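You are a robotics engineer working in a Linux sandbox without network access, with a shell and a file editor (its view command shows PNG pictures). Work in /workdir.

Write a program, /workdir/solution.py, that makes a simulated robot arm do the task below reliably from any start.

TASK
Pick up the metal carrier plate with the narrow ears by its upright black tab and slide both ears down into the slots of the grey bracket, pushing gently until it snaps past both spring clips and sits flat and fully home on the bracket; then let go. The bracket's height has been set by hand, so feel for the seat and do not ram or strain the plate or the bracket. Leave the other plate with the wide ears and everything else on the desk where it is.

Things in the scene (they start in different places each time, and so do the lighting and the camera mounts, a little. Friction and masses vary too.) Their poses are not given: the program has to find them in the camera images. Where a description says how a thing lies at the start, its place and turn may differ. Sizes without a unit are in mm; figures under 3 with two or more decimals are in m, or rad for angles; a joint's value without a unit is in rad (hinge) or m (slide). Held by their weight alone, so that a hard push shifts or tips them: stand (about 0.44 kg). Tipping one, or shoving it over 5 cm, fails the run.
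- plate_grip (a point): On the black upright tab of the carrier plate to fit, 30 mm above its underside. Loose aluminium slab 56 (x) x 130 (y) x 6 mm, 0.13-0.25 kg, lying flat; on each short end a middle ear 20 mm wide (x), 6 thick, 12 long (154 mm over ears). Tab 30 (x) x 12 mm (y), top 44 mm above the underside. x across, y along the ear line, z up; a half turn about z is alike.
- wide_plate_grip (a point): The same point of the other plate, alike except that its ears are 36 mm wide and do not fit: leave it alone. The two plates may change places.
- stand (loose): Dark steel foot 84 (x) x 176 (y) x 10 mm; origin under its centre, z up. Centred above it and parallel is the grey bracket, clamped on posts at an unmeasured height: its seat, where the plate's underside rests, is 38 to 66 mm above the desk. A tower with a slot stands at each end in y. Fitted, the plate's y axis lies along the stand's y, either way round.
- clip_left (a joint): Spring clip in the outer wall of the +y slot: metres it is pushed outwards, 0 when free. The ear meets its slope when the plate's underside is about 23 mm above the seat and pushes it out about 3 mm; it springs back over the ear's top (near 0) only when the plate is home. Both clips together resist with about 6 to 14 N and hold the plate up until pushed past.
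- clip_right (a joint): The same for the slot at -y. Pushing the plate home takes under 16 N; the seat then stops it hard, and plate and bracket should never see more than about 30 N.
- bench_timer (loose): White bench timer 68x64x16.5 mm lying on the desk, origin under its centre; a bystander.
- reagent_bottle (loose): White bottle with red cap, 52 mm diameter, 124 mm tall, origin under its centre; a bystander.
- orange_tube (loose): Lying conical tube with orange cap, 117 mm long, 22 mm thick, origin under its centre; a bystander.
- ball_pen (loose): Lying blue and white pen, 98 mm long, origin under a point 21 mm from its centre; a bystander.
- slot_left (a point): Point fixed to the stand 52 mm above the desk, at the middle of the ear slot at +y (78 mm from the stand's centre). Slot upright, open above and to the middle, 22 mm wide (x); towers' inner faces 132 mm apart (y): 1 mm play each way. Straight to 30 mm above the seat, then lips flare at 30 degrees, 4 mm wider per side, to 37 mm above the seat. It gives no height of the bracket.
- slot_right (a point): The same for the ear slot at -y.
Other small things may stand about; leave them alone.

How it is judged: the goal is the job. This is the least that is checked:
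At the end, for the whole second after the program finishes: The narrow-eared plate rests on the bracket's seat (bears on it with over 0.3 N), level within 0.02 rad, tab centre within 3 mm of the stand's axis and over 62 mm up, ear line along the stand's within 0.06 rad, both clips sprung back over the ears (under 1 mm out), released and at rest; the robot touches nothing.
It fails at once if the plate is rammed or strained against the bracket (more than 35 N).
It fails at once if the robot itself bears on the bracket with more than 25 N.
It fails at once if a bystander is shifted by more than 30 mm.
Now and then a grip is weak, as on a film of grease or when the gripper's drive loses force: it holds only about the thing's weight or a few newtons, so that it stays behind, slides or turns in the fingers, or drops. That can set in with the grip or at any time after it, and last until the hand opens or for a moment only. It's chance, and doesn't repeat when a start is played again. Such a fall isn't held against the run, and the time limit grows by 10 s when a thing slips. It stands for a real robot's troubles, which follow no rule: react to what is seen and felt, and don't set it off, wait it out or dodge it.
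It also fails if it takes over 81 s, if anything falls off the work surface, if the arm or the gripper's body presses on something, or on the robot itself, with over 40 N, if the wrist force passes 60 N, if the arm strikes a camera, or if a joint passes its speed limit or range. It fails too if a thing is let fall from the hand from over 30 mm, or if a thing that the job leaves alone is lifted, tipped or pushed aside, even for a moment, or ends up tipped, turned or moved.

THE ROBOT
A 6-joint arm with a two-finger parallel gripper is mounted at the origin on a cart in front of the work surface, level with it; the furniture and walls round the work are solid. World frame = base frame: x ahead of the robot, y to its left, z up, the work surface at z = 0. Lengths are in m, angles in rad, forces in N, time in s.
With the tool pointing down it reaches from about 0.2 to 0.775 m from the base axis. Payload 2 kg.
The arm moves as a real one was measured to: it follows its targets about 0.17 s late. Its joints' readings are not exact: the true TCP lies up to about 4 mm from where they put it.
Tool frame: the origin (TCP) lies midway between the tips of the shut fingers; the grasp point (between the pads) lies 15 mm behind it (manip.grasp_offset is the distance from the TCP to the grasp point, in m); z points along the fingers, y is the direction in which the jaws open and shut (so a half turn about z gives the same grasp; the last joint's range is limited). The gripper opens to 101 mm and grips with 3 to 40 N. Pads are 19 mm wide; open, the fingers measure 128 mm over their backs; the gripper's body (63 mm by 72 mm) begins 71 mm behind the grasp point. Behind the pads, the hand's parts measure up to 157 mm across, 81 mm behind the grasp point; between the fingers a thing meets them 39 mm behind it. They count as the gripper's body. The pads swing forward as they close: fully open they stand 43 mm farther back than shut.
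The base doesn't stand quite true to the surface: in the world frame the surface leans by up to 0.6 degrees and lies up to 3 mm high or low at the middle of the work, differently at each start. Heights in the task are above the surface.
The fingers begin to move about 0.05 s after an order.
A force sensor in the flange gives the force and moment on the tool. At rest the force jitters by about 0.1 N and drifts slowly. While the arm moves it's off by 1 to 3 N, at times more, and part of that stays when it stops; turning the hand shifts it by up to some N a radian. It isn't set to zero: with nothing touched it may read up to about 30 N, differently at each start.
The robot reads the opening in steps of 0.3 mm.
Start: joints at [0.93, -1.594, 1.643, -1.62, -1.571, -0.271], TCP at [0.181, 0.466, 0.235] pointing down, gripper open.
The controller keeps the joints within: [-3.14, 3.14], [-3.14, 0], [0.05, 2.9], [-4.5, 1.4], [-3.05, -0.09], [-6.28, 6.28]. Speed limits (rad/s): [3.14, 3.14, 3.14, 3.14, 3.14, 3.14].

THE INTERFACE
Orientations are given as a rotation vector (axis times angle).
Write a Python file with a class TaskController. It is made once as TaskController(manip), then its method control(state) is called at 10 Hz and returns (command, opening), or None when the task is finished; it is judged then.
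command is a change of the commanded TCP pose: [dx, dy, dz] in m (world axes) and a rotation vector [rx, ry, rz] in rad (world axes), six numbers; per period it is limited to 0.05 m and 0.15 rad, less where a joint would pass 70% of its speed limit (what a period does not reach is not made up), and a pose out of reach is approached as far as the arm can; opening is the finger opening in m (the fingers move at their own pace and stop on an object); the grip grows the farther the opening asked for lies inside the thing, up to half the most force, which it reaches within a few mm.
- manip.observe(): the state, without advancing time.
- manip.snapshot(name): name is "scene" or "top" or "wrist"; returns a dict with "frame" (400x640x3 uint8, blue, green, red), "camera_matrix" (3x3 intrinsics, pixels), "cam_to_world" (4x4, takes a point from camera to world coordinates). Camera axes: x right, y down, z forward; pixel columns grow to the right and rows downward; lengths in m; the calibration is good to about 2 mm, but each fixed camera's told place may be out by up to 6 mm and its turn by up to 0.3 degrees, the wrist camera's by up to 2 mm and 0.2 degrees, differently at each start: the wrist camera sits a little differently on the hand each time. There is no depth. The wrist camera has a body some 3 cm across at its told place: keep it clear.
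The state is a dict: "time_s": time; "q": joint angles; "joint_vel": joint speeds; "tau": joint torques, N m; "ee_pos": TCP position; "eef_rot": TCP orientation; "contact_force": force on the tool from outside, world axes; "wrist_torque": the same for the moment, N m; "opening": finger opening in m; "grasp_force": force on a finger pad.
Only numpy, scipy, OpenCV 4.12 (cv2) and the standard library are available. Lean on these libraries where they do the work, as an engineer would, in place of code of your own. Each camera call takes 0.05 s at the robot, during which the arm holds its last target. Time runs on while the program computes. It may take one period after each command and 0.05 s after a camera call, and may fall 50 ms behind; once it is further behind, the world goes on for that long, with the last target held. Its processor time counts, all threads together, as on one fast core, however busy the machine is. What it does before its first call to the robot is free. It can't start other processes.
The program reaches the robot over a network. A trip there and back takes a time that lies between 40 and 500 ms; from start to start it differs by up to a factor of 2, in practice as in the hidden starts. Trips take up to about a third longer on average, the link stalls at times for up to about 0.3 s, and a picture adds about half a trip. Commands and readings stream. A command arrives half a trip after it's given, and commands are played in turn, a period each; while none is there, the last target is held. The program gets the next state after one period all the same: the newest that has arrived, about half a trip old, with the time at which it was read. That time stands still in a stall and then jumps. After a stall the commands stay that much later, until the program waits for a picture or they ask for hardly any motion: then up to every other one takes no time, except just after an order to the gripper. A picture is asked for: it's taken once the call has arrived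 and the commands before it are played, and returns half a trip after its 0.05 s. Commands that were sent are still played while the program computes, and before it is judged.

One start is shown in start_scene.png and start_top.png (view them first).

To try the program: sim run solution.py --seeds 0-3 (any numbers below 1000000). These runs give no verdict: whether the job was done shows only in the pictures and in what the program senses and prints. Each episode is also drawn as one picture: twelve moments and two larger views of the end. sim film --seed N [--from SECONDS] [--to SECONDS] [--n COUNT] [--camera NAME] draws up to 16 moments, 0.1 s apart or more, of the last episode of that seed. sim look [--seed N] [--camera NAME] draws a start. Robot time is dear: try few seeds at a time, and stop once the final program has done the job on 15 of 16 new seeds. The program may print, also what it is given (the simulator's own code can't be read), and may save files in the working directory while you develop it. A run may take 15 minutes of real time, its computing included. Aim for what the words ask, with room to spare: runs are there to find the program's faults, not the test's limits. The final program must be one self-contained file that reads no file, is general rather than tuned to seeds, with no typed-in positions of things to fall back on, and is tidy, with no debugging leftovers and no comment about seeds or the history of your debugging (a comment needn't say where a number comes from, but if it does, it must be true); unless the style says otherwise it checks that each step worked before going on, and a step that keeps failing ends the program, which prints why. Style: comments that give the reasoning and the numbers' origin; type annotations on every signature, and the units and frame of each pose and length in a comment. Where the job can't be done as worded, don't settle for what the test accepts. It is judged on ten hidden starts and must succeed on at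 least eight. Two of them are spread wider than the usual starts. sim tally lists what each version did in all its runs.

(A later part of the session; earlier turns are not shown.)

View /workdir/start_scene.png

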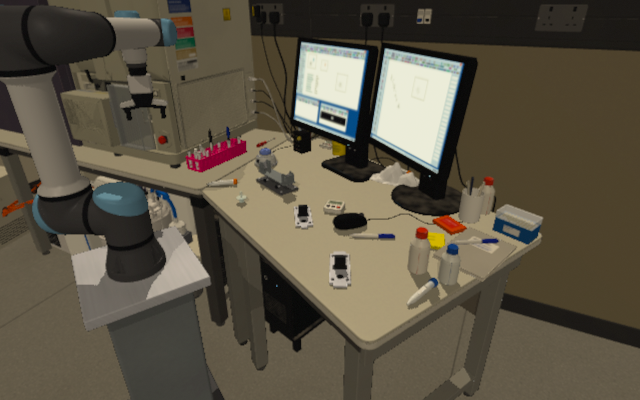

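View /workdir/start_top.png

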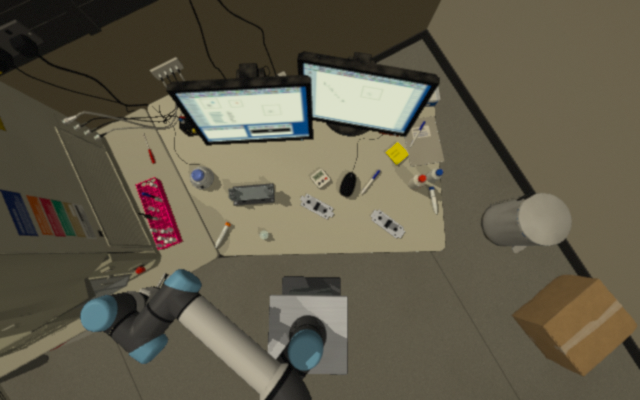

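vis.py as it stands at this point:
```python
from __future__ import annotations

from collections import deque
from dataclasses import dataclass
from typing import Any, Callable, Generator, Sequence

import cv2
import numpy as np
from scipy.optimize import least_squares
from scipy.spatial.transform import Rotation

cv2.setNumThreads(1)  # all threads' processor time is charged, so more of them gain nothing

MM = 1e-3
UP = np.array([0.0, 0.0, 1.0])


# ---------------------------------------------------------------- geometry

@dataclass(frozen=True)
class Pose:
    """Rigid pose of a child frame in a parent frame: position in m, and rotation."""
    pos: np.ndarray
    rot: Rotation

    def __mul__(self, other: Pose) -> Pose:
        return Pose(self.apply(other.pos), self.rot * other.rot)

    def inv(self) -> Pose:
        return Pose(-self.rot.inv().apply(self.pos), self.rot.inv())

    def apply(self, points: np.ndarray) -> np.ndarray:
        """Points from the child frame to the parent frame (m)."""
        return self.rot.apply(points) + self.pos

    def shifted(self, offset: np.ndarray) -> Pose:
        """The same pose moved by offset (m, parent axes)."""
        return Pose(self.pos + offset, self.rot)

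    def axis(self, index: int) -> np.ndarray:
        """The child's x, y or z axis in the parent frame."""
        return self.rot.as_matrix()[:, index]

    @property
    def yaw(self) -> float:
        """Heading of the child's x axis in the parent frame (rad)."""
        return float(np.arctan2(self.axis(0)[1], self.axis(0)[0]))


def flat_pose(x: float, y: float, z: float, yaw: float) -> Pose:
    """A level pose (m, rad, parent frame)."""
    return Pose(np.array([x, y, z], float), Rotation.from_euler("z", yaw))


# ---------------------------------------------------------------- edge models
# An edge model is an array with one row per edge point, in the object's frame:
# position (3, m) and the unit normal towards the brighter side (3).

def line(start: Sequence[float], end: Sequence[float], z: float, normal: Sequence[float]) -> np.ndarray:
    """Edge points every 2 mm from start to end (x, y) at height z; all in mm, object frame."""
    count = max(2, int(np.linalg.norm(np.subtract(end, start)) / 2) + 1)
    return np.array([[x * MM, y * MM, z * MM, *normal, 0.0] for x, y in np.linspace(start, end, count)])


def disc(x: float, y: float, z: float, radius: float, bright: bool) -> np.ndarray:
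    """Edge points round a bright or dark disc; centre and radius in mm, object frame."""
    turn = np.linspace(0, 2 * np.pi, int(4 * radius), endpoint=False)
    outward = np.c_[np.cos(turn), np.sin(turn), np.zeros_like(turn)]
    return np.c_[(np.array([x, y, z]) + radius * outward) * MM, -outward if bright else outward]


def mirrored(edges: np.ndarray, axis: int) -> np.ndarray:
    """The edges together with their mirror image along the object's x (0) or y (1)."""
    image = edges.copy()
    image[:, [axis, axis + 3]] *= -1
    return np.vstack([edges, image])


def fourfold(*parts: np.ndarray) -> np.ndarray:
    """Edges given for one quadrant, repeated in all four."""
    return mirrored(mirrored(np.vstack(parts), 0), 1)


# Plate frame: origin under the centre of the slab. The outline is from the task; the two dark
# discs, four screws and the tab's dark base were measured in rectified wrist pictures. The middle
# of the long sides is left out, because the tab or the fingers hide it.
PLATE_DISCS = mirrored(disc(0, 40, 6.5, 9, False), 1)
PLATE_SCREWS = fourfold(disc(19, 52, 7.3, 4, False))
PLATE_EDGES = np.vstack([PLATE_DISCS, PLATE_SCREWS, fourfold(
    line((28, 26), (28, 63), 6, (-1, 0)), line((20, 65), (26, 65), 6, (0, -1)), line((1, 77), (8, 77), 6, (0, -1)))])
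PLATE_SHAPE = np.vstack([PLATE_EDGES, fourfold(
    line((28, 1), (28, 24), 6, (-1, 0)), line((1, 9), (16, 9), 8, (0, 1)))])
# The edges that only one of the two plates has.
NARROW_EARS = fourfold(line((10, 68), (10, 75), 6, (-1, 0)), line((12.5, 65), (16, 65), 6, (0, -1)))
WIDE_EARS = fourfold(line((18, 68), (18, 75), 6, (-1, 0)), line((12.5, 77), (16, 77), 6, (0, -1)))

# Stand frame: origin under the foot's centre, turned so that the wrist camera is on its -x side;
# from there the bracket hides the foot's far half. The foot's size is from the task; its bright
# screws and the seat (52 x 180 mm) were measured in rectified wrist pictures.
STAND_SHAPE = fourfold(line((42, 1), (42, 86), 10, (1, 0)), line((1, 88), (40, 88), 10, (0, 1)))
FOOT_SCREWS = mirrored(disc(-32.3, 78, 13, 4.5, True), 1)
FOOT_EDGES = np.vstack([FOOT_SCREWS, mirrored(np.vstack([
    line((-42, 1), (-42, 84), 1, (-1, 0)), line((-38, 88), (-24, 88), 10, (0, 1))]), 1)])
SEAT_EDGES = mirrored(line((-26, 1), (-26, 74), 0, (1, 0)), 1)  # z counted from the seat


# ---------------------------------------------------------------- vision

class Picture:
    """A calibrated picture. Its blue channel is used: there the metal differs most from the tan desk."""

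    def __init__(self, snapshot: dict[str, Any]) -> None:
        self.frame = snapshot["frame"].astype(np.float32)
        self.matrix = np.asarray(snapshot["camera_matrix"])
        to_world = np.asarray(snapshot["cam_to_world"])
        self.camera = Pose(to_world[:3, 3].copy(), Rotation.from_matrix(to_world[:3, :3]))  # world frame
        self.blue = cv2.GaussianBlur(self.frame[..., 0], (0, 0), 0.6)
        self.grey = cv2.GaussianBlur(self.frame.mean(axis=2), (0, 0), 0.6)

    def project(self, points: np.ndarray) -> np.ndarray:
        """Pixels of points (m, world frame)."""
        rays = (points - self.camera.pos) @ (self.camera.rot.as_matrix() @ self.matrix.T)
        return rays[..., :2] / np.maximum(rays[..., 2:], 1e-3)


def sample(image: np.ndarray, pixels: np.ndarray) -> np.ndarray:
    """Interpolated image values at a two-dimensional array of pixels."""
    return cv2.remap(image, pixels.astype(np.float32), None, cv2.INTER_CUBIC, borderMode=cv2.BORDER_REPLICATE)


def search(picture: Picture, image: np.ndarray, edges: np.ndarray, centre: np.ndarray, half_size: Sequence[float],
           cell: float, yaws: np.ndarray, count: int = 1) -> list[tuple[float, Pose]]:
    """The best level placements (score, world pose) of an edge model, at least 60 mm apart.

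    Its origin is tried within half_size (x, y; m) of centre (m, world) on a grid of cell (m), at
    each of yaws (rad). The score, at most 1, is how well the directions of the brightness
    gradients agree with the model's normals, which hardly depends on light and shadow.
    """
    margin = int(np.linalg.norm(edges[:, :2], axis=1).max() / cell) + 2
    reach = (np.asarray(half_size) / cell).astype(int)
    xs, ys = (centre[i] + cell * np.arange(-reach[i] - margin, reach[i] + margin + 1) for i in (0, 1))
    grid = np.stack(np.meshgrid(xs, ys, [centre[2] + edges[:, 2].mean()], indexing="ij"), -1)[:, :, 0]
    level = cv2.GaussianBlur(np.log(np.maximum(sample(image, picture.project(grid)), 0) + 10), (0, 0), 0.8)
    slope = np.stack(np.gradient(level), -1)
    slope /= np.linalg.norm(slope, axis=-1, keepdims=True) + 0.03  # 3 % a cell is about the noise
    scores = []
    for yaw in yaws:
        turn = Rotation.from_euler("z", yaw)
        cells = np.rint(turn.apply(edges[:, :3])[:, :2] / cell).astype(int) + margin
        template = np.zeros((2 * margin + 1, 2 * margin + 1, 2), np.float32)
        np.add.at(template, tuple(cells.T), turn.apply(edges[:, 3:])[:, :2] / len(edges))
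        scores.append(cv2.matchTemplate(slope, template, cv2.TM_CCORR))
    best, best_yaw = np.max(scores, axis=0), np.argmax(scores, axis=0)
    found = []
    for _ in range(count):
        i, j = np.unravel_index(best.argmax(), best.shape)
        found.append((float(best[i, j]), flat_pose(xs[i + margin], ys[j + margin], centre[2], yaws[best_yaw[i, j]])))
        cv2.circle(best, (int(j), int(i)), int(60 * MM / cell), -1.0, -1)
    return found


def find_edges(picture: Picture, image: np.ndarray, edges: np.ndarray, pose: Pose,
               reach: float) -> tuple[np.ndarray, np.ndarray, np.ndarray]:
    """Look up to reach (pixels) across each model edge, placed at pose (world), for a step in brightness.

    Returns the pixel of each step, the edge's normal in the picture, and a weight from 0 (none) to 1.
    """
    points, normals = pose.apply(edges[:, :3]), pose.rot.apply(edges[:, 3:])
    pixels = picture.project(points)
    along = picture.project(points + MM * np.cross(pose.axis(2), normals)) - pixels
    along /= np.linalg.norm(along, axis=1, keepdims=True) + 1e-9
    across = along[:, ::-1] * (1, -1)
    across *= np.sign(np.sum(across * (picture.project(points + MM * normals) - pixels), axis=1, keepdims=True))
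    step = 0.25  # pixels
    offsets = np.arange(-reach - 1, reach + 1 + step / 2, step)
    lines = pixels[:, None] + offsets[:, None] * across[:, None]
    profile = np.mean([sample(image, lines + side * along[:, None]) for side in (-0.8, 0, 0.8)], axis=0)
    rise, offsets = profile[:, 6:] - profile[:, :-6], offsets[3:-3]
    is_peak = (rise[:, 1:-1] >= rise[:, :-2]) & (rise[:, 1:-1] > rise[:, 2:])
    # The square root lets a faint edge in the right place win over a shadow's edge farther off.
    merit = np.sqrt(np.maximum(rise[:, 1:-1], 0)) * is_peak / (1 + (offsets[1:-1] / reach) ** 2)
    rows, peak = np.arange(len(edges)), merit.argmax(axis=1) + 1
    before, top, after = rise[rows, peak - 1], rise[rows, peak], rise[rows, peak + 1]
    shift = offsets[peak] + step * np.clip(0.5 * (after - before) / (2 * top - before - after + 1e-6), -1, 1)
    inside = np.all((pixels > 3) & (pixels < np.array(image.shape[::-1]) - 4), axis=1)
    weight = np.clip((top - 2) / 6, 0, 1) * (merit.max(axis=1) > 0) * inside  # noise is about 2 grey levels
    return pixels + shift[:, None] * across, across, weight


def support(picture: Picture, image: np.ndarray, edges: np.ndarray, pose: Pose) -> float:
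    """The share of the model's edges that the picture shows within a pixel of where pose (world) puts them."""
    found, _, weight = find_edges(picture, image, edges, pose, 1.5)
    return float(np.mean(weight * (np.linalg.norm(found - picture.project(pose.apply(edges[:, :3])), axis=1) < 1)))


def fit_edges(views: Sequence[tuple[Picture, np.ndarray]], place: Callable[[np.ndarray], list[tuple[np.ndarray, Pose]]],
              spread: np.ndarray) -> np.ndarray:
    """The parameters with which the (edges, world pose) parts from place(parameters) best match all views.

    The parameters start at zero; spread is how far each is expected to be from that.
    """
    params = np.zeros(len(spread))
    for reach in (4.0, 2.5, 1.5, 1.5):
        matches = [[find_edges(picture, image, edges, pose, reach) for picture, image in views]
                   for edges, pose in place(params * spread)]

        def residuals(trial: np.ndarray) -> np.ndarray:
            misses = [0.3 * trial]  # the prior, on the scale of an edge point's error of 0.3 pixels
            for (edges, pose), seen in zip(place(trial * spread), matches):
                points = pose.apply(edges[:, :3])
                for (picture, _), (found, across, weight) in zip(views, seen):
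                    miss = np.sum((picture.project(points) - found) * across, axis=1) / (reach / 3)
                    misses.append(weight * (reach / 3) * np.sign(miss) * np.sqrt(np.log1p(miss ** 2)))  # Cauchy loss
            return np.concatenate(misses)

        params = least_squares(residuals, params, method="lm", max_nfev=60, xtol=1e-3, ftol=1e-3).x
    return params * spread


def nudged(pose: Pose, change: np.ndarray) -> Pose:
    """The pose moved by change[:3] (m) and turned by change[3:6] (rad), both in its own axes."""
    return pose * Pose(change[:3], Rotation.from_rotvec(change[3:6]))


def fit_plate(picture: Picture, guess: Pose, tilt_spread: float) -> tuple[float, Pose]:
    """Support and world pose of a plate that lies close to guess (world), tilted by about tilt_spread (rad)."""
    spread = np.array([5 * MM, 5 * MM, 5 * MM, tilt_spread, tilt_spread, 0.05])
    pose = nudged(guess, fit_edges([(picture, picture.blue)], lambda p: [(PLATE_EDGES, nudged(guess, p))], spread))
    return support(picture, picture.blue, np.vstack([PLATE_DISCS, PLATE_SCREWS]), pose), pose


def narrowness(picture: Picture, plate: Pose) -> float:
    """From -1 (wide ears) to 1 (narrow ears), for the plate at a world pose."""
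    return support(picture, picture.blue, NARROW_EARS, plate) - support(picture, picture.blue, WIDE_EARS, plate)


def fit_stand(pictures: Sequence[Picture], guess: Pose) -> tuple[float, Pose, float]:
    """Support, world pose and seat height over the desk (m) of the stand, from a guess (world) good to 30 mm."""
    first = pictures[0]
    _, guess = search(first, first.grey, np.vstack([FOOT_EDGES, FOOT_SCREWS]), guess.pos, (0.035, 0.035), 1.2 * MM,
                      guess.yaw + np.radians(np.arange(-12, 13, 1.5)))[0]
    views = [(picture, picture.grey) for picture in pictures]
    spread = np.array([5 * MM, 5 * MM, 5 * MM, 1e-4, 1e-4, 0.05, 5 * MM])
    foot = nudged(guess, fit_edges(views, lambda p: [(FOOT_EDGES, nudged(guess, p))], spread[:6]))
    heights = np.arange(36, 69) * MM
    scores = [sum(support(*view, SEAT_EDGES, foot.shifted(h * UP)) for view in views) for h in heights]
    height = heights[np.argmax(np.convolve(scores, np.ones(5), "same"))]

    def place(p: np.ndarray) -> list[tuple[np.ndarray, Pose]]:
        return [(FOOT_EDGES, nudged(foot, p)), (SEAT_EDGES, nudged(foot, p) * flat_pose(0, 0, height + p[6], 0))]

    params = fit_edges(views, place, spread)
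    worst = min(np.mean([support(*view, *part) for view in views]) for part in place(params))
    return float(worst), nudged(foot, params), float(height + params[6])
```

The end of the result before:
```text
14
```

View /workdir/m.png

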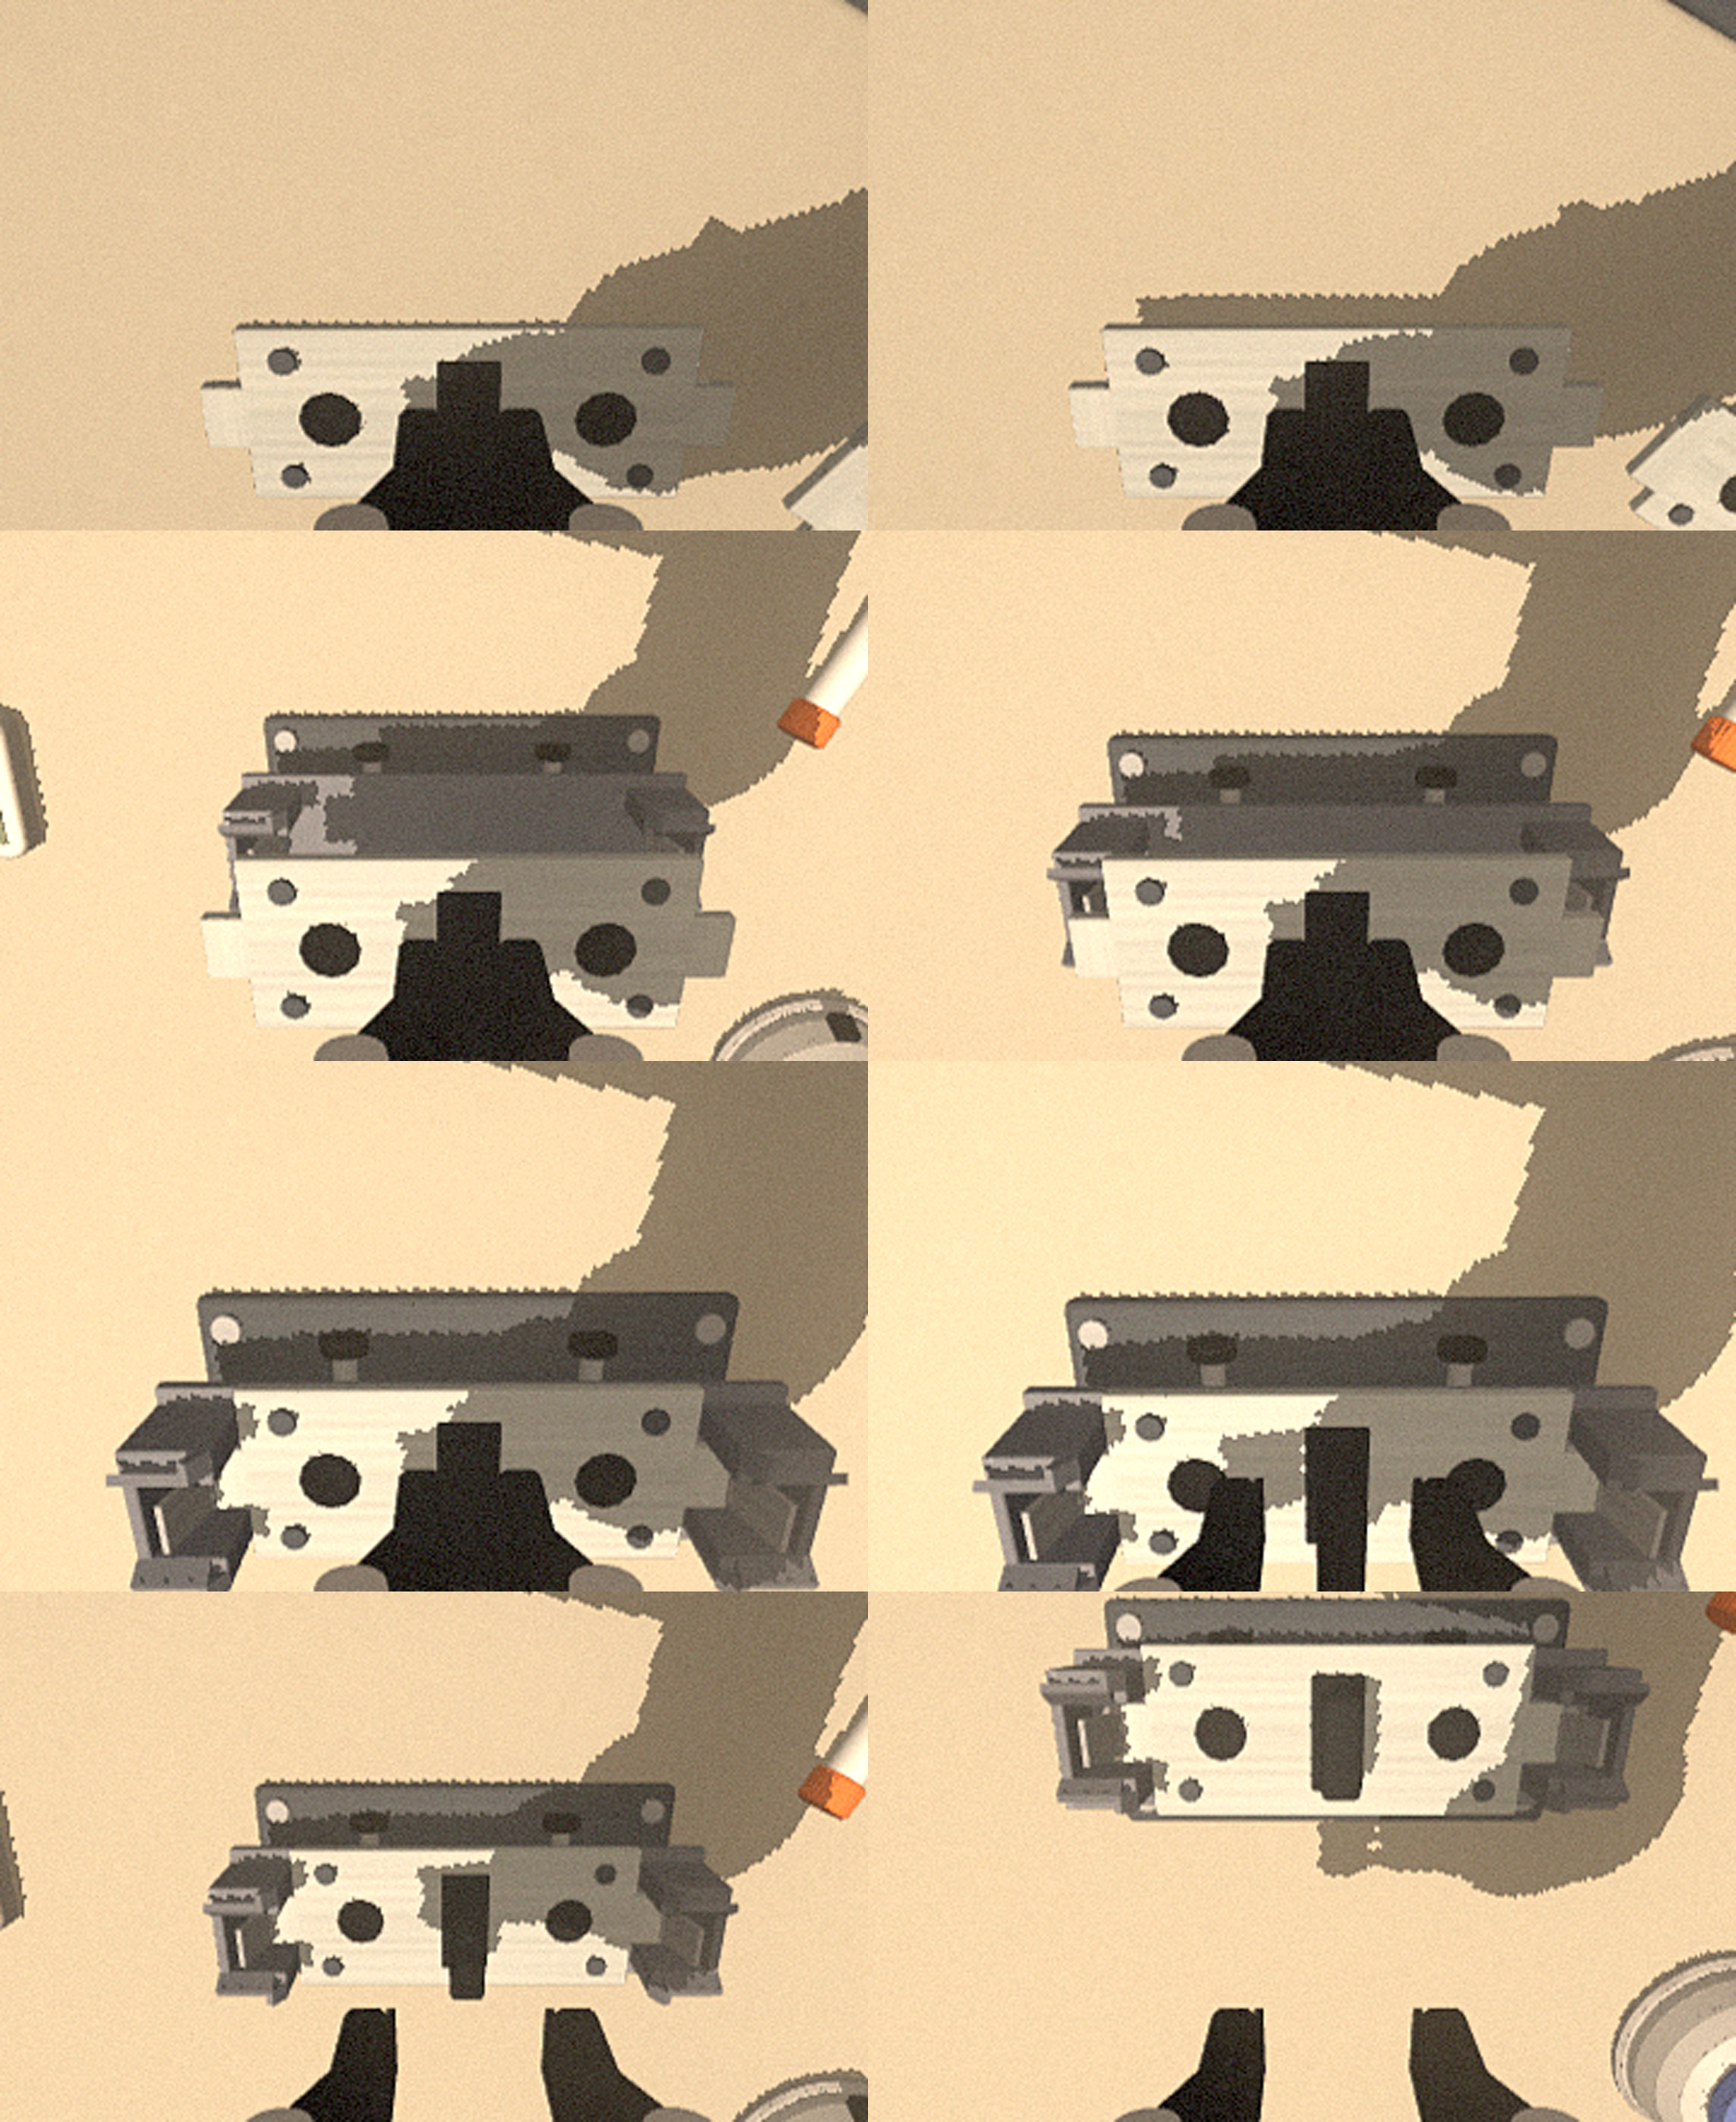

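```bash
cd /workdir; python3 - <<'E'
s=open('vis.py').read()
s=s.replace("""    line((28, 26), (28, 63), 6, (-1, 0)), line((20, 65), (26, 65), 6, (0, -1)), line((1, 77), (8, 77), 6, (0, -1)))])""",
"""    line((27.7, 26), (27.7, 63), 6, (-1, 0)), line((20, 64.8), (26, 64.8), 6, (0, -1)),
    line((1, 76.8), (8, 76.8), 6, (0, -1)))])""")
open('vis.py','w').write(s)
E
cat > ctl.py <<'E'


def locate_plate(picture: Picture, near: np.ndarray, half_size: float,
                 heights: Sequence[float]) -> list[tuple[float, Pose]]:
    """Plates (narrowness, world pose) within half_size (m) of near (m, world), narrowest first.

    They may lie at any yaw, somewhat tilted, and at about any of heights (m, world).
    """
    guesses = [guess for z in heights
               for guess in search(picture, picture.blue, PLATE_SHAPE, np.r_[near[:2], z], (half_size, half_size),
                                   2 * MM, np.radians(np.arange(-90, 90, 4)), 2)]
    plates = []
    for _, pose in sorted(guesses, key=lambda guess: -guess[0])[:5]:
        for _ in range(2):
            seen, pose = fit_plate(picture, pose, 0.3)
        if seen > MIN_SUPPORT:
            plates.append((seen, narrowness(picture, pose), pose))
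    return [(ears, pose) for seen, ears, pose in sorted(plates, key=lambda plate: -plate[0] - plate[1])]


def tilt(pose: Pose) -> float:
    """Angle (rad) between the pose's z axis and its parent's."""
    return float(np.arccos(np.clip(pose.axis(2)[2], -1, 1)))


def levelled(pose: Pose) -> Pose:
    """The pose without its tilt, if that is too small to be told from measuring error."""
    return flat_pose(*pose.pos, pose.yaw) if tilt(pose) < TILT_ERROR else pose


def hand_over(thing: Pose, height: float, beyond: float = 0.0) -> Pose:
    """World pose of the TCP pointing down at a thing (world pose), jaws along the thing's y.

    The TCP is height (m) over the thing's origin and beyond (m) along its x. The camera, 100 mm to
    the side of the fingers, is then on the thing's -x side: towards the robot, away from the monitors.
    """
    return thing * Pose(np.array([beyond, 0.0, height]), Rotation.from_euler("y", np.pi))


def lookout(thing: Pose, beyond: float) -> Pose:
    """World pose of the TCP from which to see a thing from travel height, up to beyond (m) past it."""
    return hand_over(flat_pose(*thing.pos[:2], 0, thing.yaw), TRAVEL_HEIGHT,
                     float(np.clip(FARTHEST_VIEW - thing.pos[0], 0, beyond)))


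# ---------------------------------------------------------------- the arm

class StepFailed(Exception):
    """A step cannot be done; this ends the program."""


class Slipped(Exception):
    """The plate is not held as it should be; it has to be found and gripped anew."""


class Arm:
    """Motions and measurements. Each is a generator that yields one command per control period."""

    def __init__(self, manip: Any) -> None:
        self.manip = manip
        self.state: dict[str, Any] = manip.observe()
        self.target = self.tcp  # the commanded TCP pose, world frame
        self.opening = OPEN  # the commanded opening, m
        self.holding = False

    @property
    def tcp(self) -> Pose:
        """The measured TCP pose, world frame."""
        return Pose(np.array(self.state["ee_pos"]), Rotation.from_rotvec(self.state["eef_rot"]))

    def command(self, target: Pose) -> Step[None]:
        """One period towards target (world); notices if the fingers have closed on nothing."""
        change = np.r_[target.pos - self.target.pos, (target.rot * self.target.rot.inv()).as_rotvec()]
        self.target = target
        yield change, self.opening
        if self.holding and self.state["opening"] < TAB_THICKNESS - 4 * MM:
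            raise Slipped("the plate has left the fingers")

    def wait(self, periods: int) -> Step[None]:
        for _ in range(periods):
            yield from self.command(self.target)

    def move(self, goal: Pose, speed: float = 0.25) -> Step[None]:
        """A straight move to goal (world) at a mean speed (m/s), starting and ending smoothly."""
        start = self.target
        shift, turn = goal.pos - start.pos, (goal.rot * start.rot.inv()).as_rotvec()
        distance, angle = np.linalg.norm(shift), np.linalg.norm(turn)
        # The peak speed is 1.5 times the mean. The limits are 1.5 rad/s for the hand and 2.2 rad/s for the
        # last joint, which also undoes the base's turn: up to distance / 0.4 at the nearest reach.
        seconds = max(distance / speed, angle / 0.9, (angle + distance / 0.4) / 1.35, min(0.6, 4 * distance ** 0.5))
        for share in np.linspace(0, 1, int(seconds / PERIOD) + 2)[1:]:
            eased = share ** 2 * (3 - 2 * share)
            yield from self.command(Pose(start.pos + eased * shift, Rotation.from_rotvec(eased * turn) * start.rot))

    def reach(self, goal: Pose, speed: float = 0.25) -> Step[None]:
        """Move to goal (world) and wait until the arm is there, making up for what the controller cut off."""
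        for _ in range(3):
            yield from self.move(goal, speed)
            for _ in range(15):
                yield from self.wait(1)
                miss = goal.inv() * self.tcp
                if np.linalg.norm(miss.pos) < 1 * MM and miss.rot.magnitude() < 0.004:
                    return
            self.target = self.tcp
        raise StepFailed(f"the arm does not get to {goal.pos.round(3)}")

    def look(self, camera: str = "wrist") -> Step[Picture]:
        yield from self.wait(1)
        picture = Picture(self.manip.snapshot(camera))
        self.state = self.manip.observe()
        return picture

    def grip(self) -> Step[None]:
        """Close on the tab and check that it is between the pads and firmly pinched."""
        self.opening = 0.0
        for _ in range(25):
            yield from self.wait(1)
            if self.state["grasp_force"] > FIRM_GRIP:
                break
        yield from self.wait(2)
        if abs(self.state["opening"] - TAB_THICKNESS) > 3 * MM or self.state["grasp_force"] < FIRM_GRIP:
            raise Slipped(f"the grip is {self.state['opening'] / MM:.1f} mm wide with {self.state['grasp_force']:.0f} N")
        self.holding = True

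    def release(self) -> Step[None]:
        """Open the fingers and wait until they are clear of the tab."""
        self.holding, self.opening = False, OPEN
        for _ in range(30):
            yield from self.wait(1)
            if self.state["opening"] > OPEN - 8 * MM:
                return
        raise StepFailed("the fingers do not open")

    def press(self, stop_height: float, overtravel: float) -> Step[float]:
        """Push down until something stops the hand, then take the load off. Returns the force felt (N).

        The stop is expected with the TCP at stop_height (m, world) and sought to overtravel (m) below.
        The arm yields like a spring (13 N/mm was measured), so keeping the target only a short lead
        below the last reported height bounds the force however late the reports are.
        """
        readings = []
        for _ in range(4):
            yield from self.wait(1)
            readings.append(self.state["contact_force"])
        zero, start, read_at = np.mean(readings, axis=0), self.target.pos, -1.0
        while True:
            force, height = self.state["contact_force"] - zero, self.state["ee_pos"][2]
            at_stop = height < stop_height + STOP_UNCERTAINTY
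            if force[2] > (SEAT_FORCE if at_stop else MAX_PUSH) or height < stop_height - overtravel:
                break
            step = np.zeros(3)
            if self.state["time_s"] > read_at:  # while the link stalls there is nothing to go by
                lead = LEAD_AT_STOP if height < stop_height + STOP_UNCERTAINTY + LEAD else LEAD
                step[2] = -np.clip(self.target.pos[2] - (height - lead), CREEP, PRESS_SPEED * PERIOD)
                # Give way sideways, so that the lips steer the plate rather than shove the stand.
                step[:2] = SIDE_GAIN * (force[:2] - np.clip(force[:2], -SIDE_DEADBAND, SIDE_DEADBAND))
            read_at = self.state["time_s"]
            if np.linalg.norm((self.target.pos + step - start)[:2]) > 6 * MM:
                step[:2] = 0
            yield from self.command(self.target.shifted(step))
        yield from self.wait(1)
        yield from self.move(Pose(self.tcp.pos, self.target.rot))
        return float(force[2])


# ---------------------------------------------------------------- the job

class TaskController:
    """Fits the narrow-eared plate into the bracket."""

    def __init__(self, manip: Any) -> None:
        self.arm = Arm(manip)
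        self.parked = self.arm.tcp  # world; from here the arm hides nothing from the top camera
        self.tip_height = GRIP_HEIGHT - manip.grasp_offset  # TCP over the gripped plate's underside, m
        self.stand: Pose  # world frame
        self.seat_height: float  # over the stand's origin, m
        self.steps = self.run()

    def control(self, state: dict[str, Any]) -> tuple[np.ndarray, float] | None:
        self.arm.state = state
        try:
            return next(self.steps, None)
        except StepFailed as reason:
            self.report(f"stopped: {reason}")
            return None

    def report(self, text: str) -> None:
        print(f"{self.arm.state['time_s']:5.1f} s  {text}")

    @property
    def seat(self) -> Pose:
        """World pose of the plate when it is home."""
        return self.stand.shifted(self.seat_height * UP)

    def run(self) -> Step[None]:
        overview = yield from self.arm.look("top")
        yield from self.measure_stand(overview)
        plate = yield from self.choose_plate(overview)
        for _ in range(ATTEMPTS):
            felt_seat = False
            try:
                plate = yield from self.pick(plate)
                if not self.in_slots(plate):
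                    yield from self.lift(plate)
                    yield from self.carry()
                felt_seat = yield from self.insert()
            except Slipped as reason:
                self.report(f"slip: {reason}")
            plate = yield from self.let_go_and_look()
            if felt_seat and self.is_home(plate):
                self.report("done: the plate is home and released")
                return
        raise StepFailed(f"the plate is not home after {ATTEMPTS} attempts")

    def measure_stand(self, overview: Picture) -> Step[None]:
        """Find the stand in the top picture, then measure it and its seat's height from two wrist pictures."""
        for _, guess in search_desk(overview, overview.grey, STAND_SHAPE):
            pictures = []
            for view in (lookout(guess, 0.06), hand_over(guess, TRAVEL_HEIGHT - 20 * MM)):
                yield from self.arm.reach(view)
                pictures.append((yield from self.arm.look()))
            seen, self.stand, self.seat_height = fit_stand(pictures, guess)
            if seen > MIN_SUPPORT:
                self.report(f"stand at {self.stand.pos[:2].round(3)}, seat about {self.seat_height / MM:.0f} mm up")
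                return
        raise StepFailed("the stand is not to be seen")

    def choose_plate(self, overview: Picture) -> Step[Pose]:
        """Visit the plates that the top picture shows; returns the world pose of the one with narrow ears."""
        guesses = [guess for _, guess in search_desk(overview, overview.blue, PLATE_SHAPE)]
        for turned in (False, True):  # turning the hand in line with a plate moves its shadow off or on
            for guess in guesses:
                yield from self.arm.reach(lookout(guess if turned else flat_pose(*guess.pos, 0), 0.04))
                picture = yield from self.arm.look()
                for ears, plate in locate_plate(picture, guess.pos, 0.03, [0.0])[:1]:
                    self.report(f"plate at {plate.pos[:2].round(3)}, narrowness {ears:+.2f}")
                    if ears > MIN_NARROWNESS:
                        return plate
        raise StepFailed("no plate with narrow ears is to be seen")

    def pick(self, plate: Pose) -> Step[Pose]:
        """Grip the tab of the plate at a world pose; returns that pose as measured from close by."""
        if tilt(plate) > MAX_TILT:
            raise StepFailed("the plate lies too steeply to be gripped")
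        plate = levelled(plate)
        close_view = hand_over(plate, 60 * MM, 10 * MM)  # the fingertips stay 16 mm over the tab
        if self.arm.target.pos[2] > close_view.pos[2] + 30 * MM:
            yield from self.arm.move(close_view.shifted((self.arm.target.pos[2] - close_view.pos[2]) * UP))
        yield from self.arm.reach(close_view, 0.15)
        seen, measured = fit_plate((yield from self.arm.look()), plate, 0.1)
        if seen < MIN_SUPPORT:
            raise Slipped("the plate is not where it was seen")
        plate = levelled(measured)
        yield from self.arm.move(hand_over(plate, 50 * MM))
        yield from self.arm.reach(hand_over(plate, self.tip_height), 0.06)
        yield from self.arm.grip()
        return plate

    def held_plate(self, picture: Picture) -> Pose:
        """World pose of the plate in the fingers, wherever it has slid or turned to."""
        gripped = self.arm.tcp * hand_over(flat_pose(0, 0, 0, 0), self.tip_height).inv()
        seen, plate = fit_plate(picture, gripped, 0.1)
        if seen > GOOD_SUPPORT:
            return plate
        plates = locate_plate(picture, gripped.pos, 0.025, gripped.pos[2] + np.arange(-30, 11, 10) * MM)
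        if plates:
            return plates[0][1]
        if seen > MIN_SUPPORT:
            return plate
        raise Slipped("the plate is not to be seen in the fingers")

    def lift(self, resting: Pose) -> Step[None]:
        """Lift the plate a little from where it rests (world); if it does not follow, set it back down."""
        yield from self.arm.reach(self.arm.target.shifted(TEST_LIFT * UP), 0.05)
        plate = self.held_plate((yield from self.arm.look()))
        slip = resting.shifted(TEST_LIFT * UP).inv() * plate
        if abs(slip.pos[2]) > 3 * MM or tilt(slip) > 2 * TILT_ERROR or self.arm.state["grasp_force"] < FIRM_GRIP:
            gap = np.clip(plate.pos[2] - resting.pos[2] - 2 * MM, 0, TEST_LIFT)
            yield from self.arm.move(self.arm.target.shifted(-gap * UP), 0.03)
            raise Slipped(f"the grip is weak: on lifting, the plate slid {-slip.pos[2] / MM:.0f} mm")

    def carry(self) -> Step[None]:
        """Take the plate over everything on the desk to above the stand."""
        yield from self.arm.move(self.arm.target.shifted((TRAVEL_HEIGHT - self.arm.target.pos[2]) * UP), 0.15)
        yield from self.arm.reach(hand_over(self.stand, TRAVEL_HEIGHT), 0.2)
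        home = yield from self.aim()
        yield from self.arm.reach(home.shifted(HOVER * UP), 0.08)

    def aim(self) -> Step[Pose]:
        """World pose of the TCP that puts the held plate on the seat.

        Plate and stand are measured in the same picture, so errors of the camera's mount and of the
        arm's joints cancel.
        """
        picture = yield from self.arm.look()
        plate = self.held_plate(picture)
        seen, stand = fit_foot([picture], self.stand)
        if seen < MIN_SUPPORT:
            raise StepFailed("the stand is not to be seen under the plate")
        self.seat_height += self.stand.pos[2] - stand.pos[2]
        self.stand = stand
        return self.seat * levelled(plate).inv() * self.arm.tcp

    def insert(self) -> Step[bool]:
        """Push the held plate down the slots, past the clips; returns whether a firm stop was felt."""
        home = yield from self.aim()
        yield from self.arm.move(Pose(np.r_[home.pos[:2], self.arm.target.pos[2]], home.rot))
        force = yield from self.arm.press(home.pos[2], OVERTRAVEL)
        self.report(f"pushed with {force:.0f} N, {(self.arm.tcp.pos[2] - home.pos[2]) / MM:+.1f} mm from the seen seat")
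        return force > SEAT_FORCE

    def let_go_and_look(self) -> Step[Pose]:
        """Open the fingers, back off and return the plate's world pose, wherever it has got to."""
        last_held = self.arm.tcp
        yield from self.arm.release()
        back_off = self.arm.target.shifted(-45 * MM * self.arm.target.axis(2))  # along the fingers, off the tab
        if back_off.pos[2] < TRAVEL_HEIGHT + 30 * MM:
            yield from self.arm.move(back_off, 0.1)
        yield from self.arm.move(self.arm.target.shifted(max(TRAVEL_HEIGHT - self.arm.target.pos[2], 0) * UP))
        spot = flat_pose(*last_held.pos, last_held.yaw + np.pi)
        yield from self.arm.reach(lookout(spot, 0.04))
        picture = yield from self.arm.look()
        seen, plate = fit_plate(picture, self.seat, 0.1)
        if seen > GOOD_SUPPORT and narrowness(picture, plate) > -MIN_NARROWNESS:
            return plate
        for ears, plate in locate_plate(picture, spot.pos, 0.12, np.arange(0, 0.11, 0.015)):
            if ears > MIN_NARROWNESS or self.in_slots(plate):
                return plate
        yield from self.arm.reach(self.parked)
        return (yield from self.choose_plate((yield from self.arm.look("top"))))

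    def in_slots(self, plate: Pose) -> bool:
        """Whether the plate (world pose) has its ears between the towers' lips."""
        offset = self.seat.inv() * plate
        return bool(np.abs(offset.pos[:2]).max() < 5 * MM and -10 * MM < offset.pos[2] < 32 * MM
                    and abs(np.sin(offset.yaw)) < 0.08 and tilt(offset) < 0.2)

    def is_home(self, plate: Pose) -> bool:
        """Whether the plate (world pose) lies flat at the seat's height; a clip would hold an end 8 mm or more up."""
        offset = self.seat.inv() * plate
        roll = float(np.arcsin(offset.axis(1)[2]))
        self.report(f"the plate lies {offset.pos[2] / MM:+.1f} mm from the seen seat, its ear line tilted {roll:+.3f} rad")
        return self.in_slots(plate) and abs(offset.pos[2]) < STOP_UNCERTAINTY and abs(roll) < 0.025
E
python3 - <<'E'
s=open('vis.py').read()
s=s.replace("from collections import deque\n","").replace("Generator, Sequence","Generator, Sequence, TypeVar")
s=s.replace("""UP = np.array([0.0, 0.0, 1.0])
""","""UP = np.array([0.0, 0.0, 1.0])
PERIOD = 0.1  # s
ATTEMPTS = 5  # grips before giving up

# Lengths are in m and forces in N; heights are in the world frame unless said otherwise.
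TAB_THICKNESS = 12 * MM
GRIP_HEIGHT = 30 * MM  # the grasp point over the plate's underside
OPEN = 45 * MM  # 16 mm clear of the tab on each side, and well inside the towers
FIRM_GRIP = 10.0  # a sound grip reads about 18 N
TEST_LIFT = 15 * MM  # enough to see the plate follow, little enough for a harmless fall
TRAVEL_HEIGHT = 160 * MM  # of the TCP; a held plate then clears the 124 mm bottle by 21 mm
FARTHEST_VIEW = 0.66  # world x; the monitors overhang the desk from about 0.74, and the hand is 72 mm thick
HOVER = 46 * MM  # the plate's underside over the seat before the push; the lips end at 37 mm
MAX_TILT = 0.6  # rad; steeper, and the hand would come in low among the other things

MIN_SUPPORT = 0.55  # share of a model's edges that must be seen to believe a fit
GOOD_SUPPORT = 0.8  # and to look no further
MIN_NARROWNESS = 0.3
TILT_ERROR = 0.045  # rad; a level plate may be measured as tilted by this much

STOP_UNCERTAINTY = 3 * MM  # of the seat's height as seen
OVERTRAVEL = 14 * MM  # in a weak grip the fingers slide 9 mm down the tab before their tips push the plate
SEAT_FORCE = 12.0  # ends the push near the seat, where the clips no longer resist
MAX_PUSH = 19.0  # ends it anywhere else: the clips take under 16 N
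PRESS_SPEED = 8 * MM  # per s, at most
LEAD, LEAD_AT_STOP = 1.5 * MM, 0.8 * MM  # how far the target may be ahead of the arm
CREEP = 0.07 * MM  # per period, once the lead is used up: about 1 N
SIDE_DEADBAND = 3.0  # the force sensor's error in motion
SIDE_GAIN = 0.02 * MM  # per N and period

T = TypeVar("T")
Step = Generator[tuple[np.ndarray, float], None, T]  # yields (command, opening) each period, returns a T
""")
a=s.index("def fit_stand"); b=s.index("    heights = np.arange(36")
s=s[:a]+'''def fit_foot(pictures: Sequence[Picture], guess: Pose) -> tuple[float, Pose]:
    """Support and world pose of the stand's foot, from a guess (world) good to 35 mm and 12 degrees."""
    first = pictures[0]
    _, guess = search(first, first.grey, np.vstack([FOOT_EDGES, FOOT_SCREWS]), guess.pos, (0.035, 0.035), 1.2 * MM,
                      guess.yaw + np.radians(np.arange(-12, 13, 1.5)))[0]
    views = [(picture, picture.grey) for picture in pictures]
    foot = nudged(guess, fit_edges(views, lambda p: [(FOOT_EDGES, nudged(guess, p))], LEVEL_SPREAD))
    return float(np.mean([support(*view, FOOT_EDGES, foot) for view in views])), foot


def fit_stand(pictures: Sequence[Picture], guess: Pose) -> tuple[float, Pose, float]:
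    """Support, world pose and seat height over the desk (m) of the stand near guess (world)."""
    _, foot = fit_foot(pictures, guess)
    views = [(picture, picture.grey) for picture in pictures]
'''+s[b:]
s=s.replace("params = fit_edges(views, place, spread)","params = fit_edges(views, place, np.r_[LEVEL_SPREAD, 5 * MM])")
s=s.replace("def nudged(","""LEVEL_SPREAD = np.array([5 * MM, 5 * MM, 5 * MM, 1e-4, 1e-4, 0.05])  # m and rad: a thing that stands level


def nudged(""")
s=s.replace("def find_edges(",'''def search_desk(overview: Picture, image: np.ndarray, edges: np.ndarray) -> list[tuple[float, Pose]]:
    """Likely placements (score, world pose) of a thing anywhere in the arm's reach, from the top picture."""
    found = search(overview, image, edges, np.array([0.5, 0.0, 0.0]), (0.25, 0.55), 3 * MM,
                   np.radians(np.arange(-90, 90, 6)), 3)
    return [(score, pose) for score, pose in found
            if score > 0.6 * found[0][0] and np.linalg.norm(pose.pos) < 0.775]


def find_edges(''')
doc='''"""Fit the narrow-eared carrier plate into the bracket.

The top camera finds the stand and the plates roughly; the wrist camera tells the ears apart and
measures each pose by fitting an edge model. The plate is pushed down until the seat is felt, let
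go, and checked by sight. After a slip it is found again, wherever it lies, and gripped anew.
"""
'''
open('solution.py','w').write(doc+s+open('ctl.py').read())
E
cat > rec.py <<'E'

import pickle, os, glob
_Base=TaskController
class _M:
    def __init__(s,m): s.m=m; s.grasp_offset=m.grasp_offset; s.shots=[]
    def observe(s): return s.m.observe()
    def snapshot(s,n):
        import sys
        x=s.m.snapshot(n); f=sys._getframe(2)
        s.shots.append(dict(x,name=n,who=f.f_code.co_name,st=s.m.observe())); return x
class TaskController(_Base):
    def __init__(s,m):
        s.mm=_M(m); super().__init__(s.mm); s.log=[]
    def control(s,st):
        r=super().control(st)
        r=inject(s,st,r)
        g=s.steps;names=[]
        while g is not None and hasattr(g,'gi_code'): names.append(g.gi_code.co_name); g=g.gi_yieldfrom
        s.log.append((st,s.arm.target.pos.copy(),s.arm.target.rot.as_rotvec(),names))
        if r is None:
            n=len(glob.glob('d/r_*.pkl')); f='d/r_%03d_%d.pkl'%(n,os.getpid()); print(f)
            pickle.dump((s.mm.shots,s.log,(s.stand.pos,s.stand.yaw,s.seat_height)),open(f,'wb'))
        return r
def inject(s,st,r): return r
E
cat solution.py rec.py > dev.py; sim run dev.py --seeds 20,22,23,16
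```

```text
seed 20: stopped at 81.00 s: out of time (81.0 s, 1.19 s of it while the program computed)
  peaks (forces smoothed over 0.04 s; joint_speed as a share of its limit): {'wrist_N': 23.14, 'joint_speed': 0.55}
  printed:
      5.4 s  stand at [0.46  0.245], seat about 46 mm up
      9.0 s  plate at [ 0.506 -0.283], narrowness +0.94
     37.4 s  pushed with 12 N, +2.7 mm from the seen seat
     40.7 s  the plate lies +3.2 mm from the seen seat, its ear line tilted -0.007 rad
     47.4 s  pushed with 13 N, +2.9 mm from the seen seat
     50.6 s  the plate lies +3.6 mm from the seen seat, its ear line tilted -0.017 rad
     57.8 s  pushed with 16 N, +3.0 mm from the seen seat
     61.1 s  the plate lies +3.2 mm from the seen seat, its ear line tilted -0.006 rad
     67.9 s  pushed with 12 N, +2.9 mm from the seen seat
     71.1 s  the plate lies +3.5 mm from the seen seat, its ear line tilted -0.023 rad
     77.8 s  pushed with 12 N, +2.8 mm from the seen seat
seed 22: ran (38.5 s, 0.83 s of it while the program computed)
  peaks (forces smoothed over 0.04 s; joint_speed as a share of its limit): {'wrist_N': 14.38, 'joint_speed': 0.59}
  printed:
      5.3 s  stand at [0.444 0.079], seat about 50 mm up
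      8.2 s  plate at [ 0.551 -0.279], narrowness +1.00
     34.2 s  pushed with 13 N, -0.1 mm from the seen seat
     37.1 s  the plate lies +0.1 mm from the seen seat, its ear line tilted -0.001 rad
     37.1 s  done: the plate is home and released
    d/r_000_1630.pkl
seed 23: stopped at 81.00 s: out of time (81.0 s, 1.24 s of it while the program computed)
  peaks (forces smoothed over 0.04 s; joint_speed as a share of its limit): {'wrist_N': 24.27, 'joint_speed': 0.52}
  printed:
      5.2 s  stand at [0.622 0.197], seat about 54 mm up
      7.8 s  plate at [ 0.505 -0.088], narrowness -0.94
     10.3 s  plate at [ 0.396 -0.426], narrowness +0.96
     38.4 s  pushed with 19 N, +3.6 mm from the seen seat
     41.8 s  the plate lies +3.8 mm from the seen seat, its ear line tilted +0.004 rad
     49.6 s  pushed with 19 N, +3.7 mm from the seen seat
     52.7 s  the plate lies +4.0 mm from the seen seat, its ear line tilted -0.007 rad
     61.1 s  pushed with 20 N, +3.7 mm from the seen seat
     64.3 s  the plate lies +3.8 mm from the seen seat, its ear line tilted +0.001 rad
     72.5 s  pushed with 20 N, +3.5 mm from the seen seat
     75.6 s  the plate lies +4.0 mm from the seen seat, its ear line tilted -0.007 rad
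seed 16: ran (49.32 s, 2.08 s of it while the program computed)
  peaks (forces smoothed over 0.04 s; joint_speed as a share of its limit): {'wrist_N': 12.78, 'joint_speed': 0.53}
  printed:
      5.1 s  stand at [0.663 0.156], seat about 54 mm up
      7.4 s  plate at [ 0.459 -0.043], narrowness -0.97
      9.6 s  plate at [ 0.509 -0.323], narrowness +0.97
     15.8 s  slip: the plate has left the fingers
     45.6 s  pushed with 13 N, +1.9 mm from the seen seat
     48.0 s  the plate lies +2.0 mm from the seen seat, its ear line tilted +0.002 rad
     48.0 s  done: the plate is home and released
    d/r_001_1632.pkl
seed 16 drawn, picture: /workdir/pics/film_7_16.png
seed 20 drawn, picture: /workdir/pics/film_7_20.png
seed 22 drawn, picture: /workdir/pics/film_7_22.png
seed 23 drawn, picture: /workdir/pics/film_7_23.png
4 run
```

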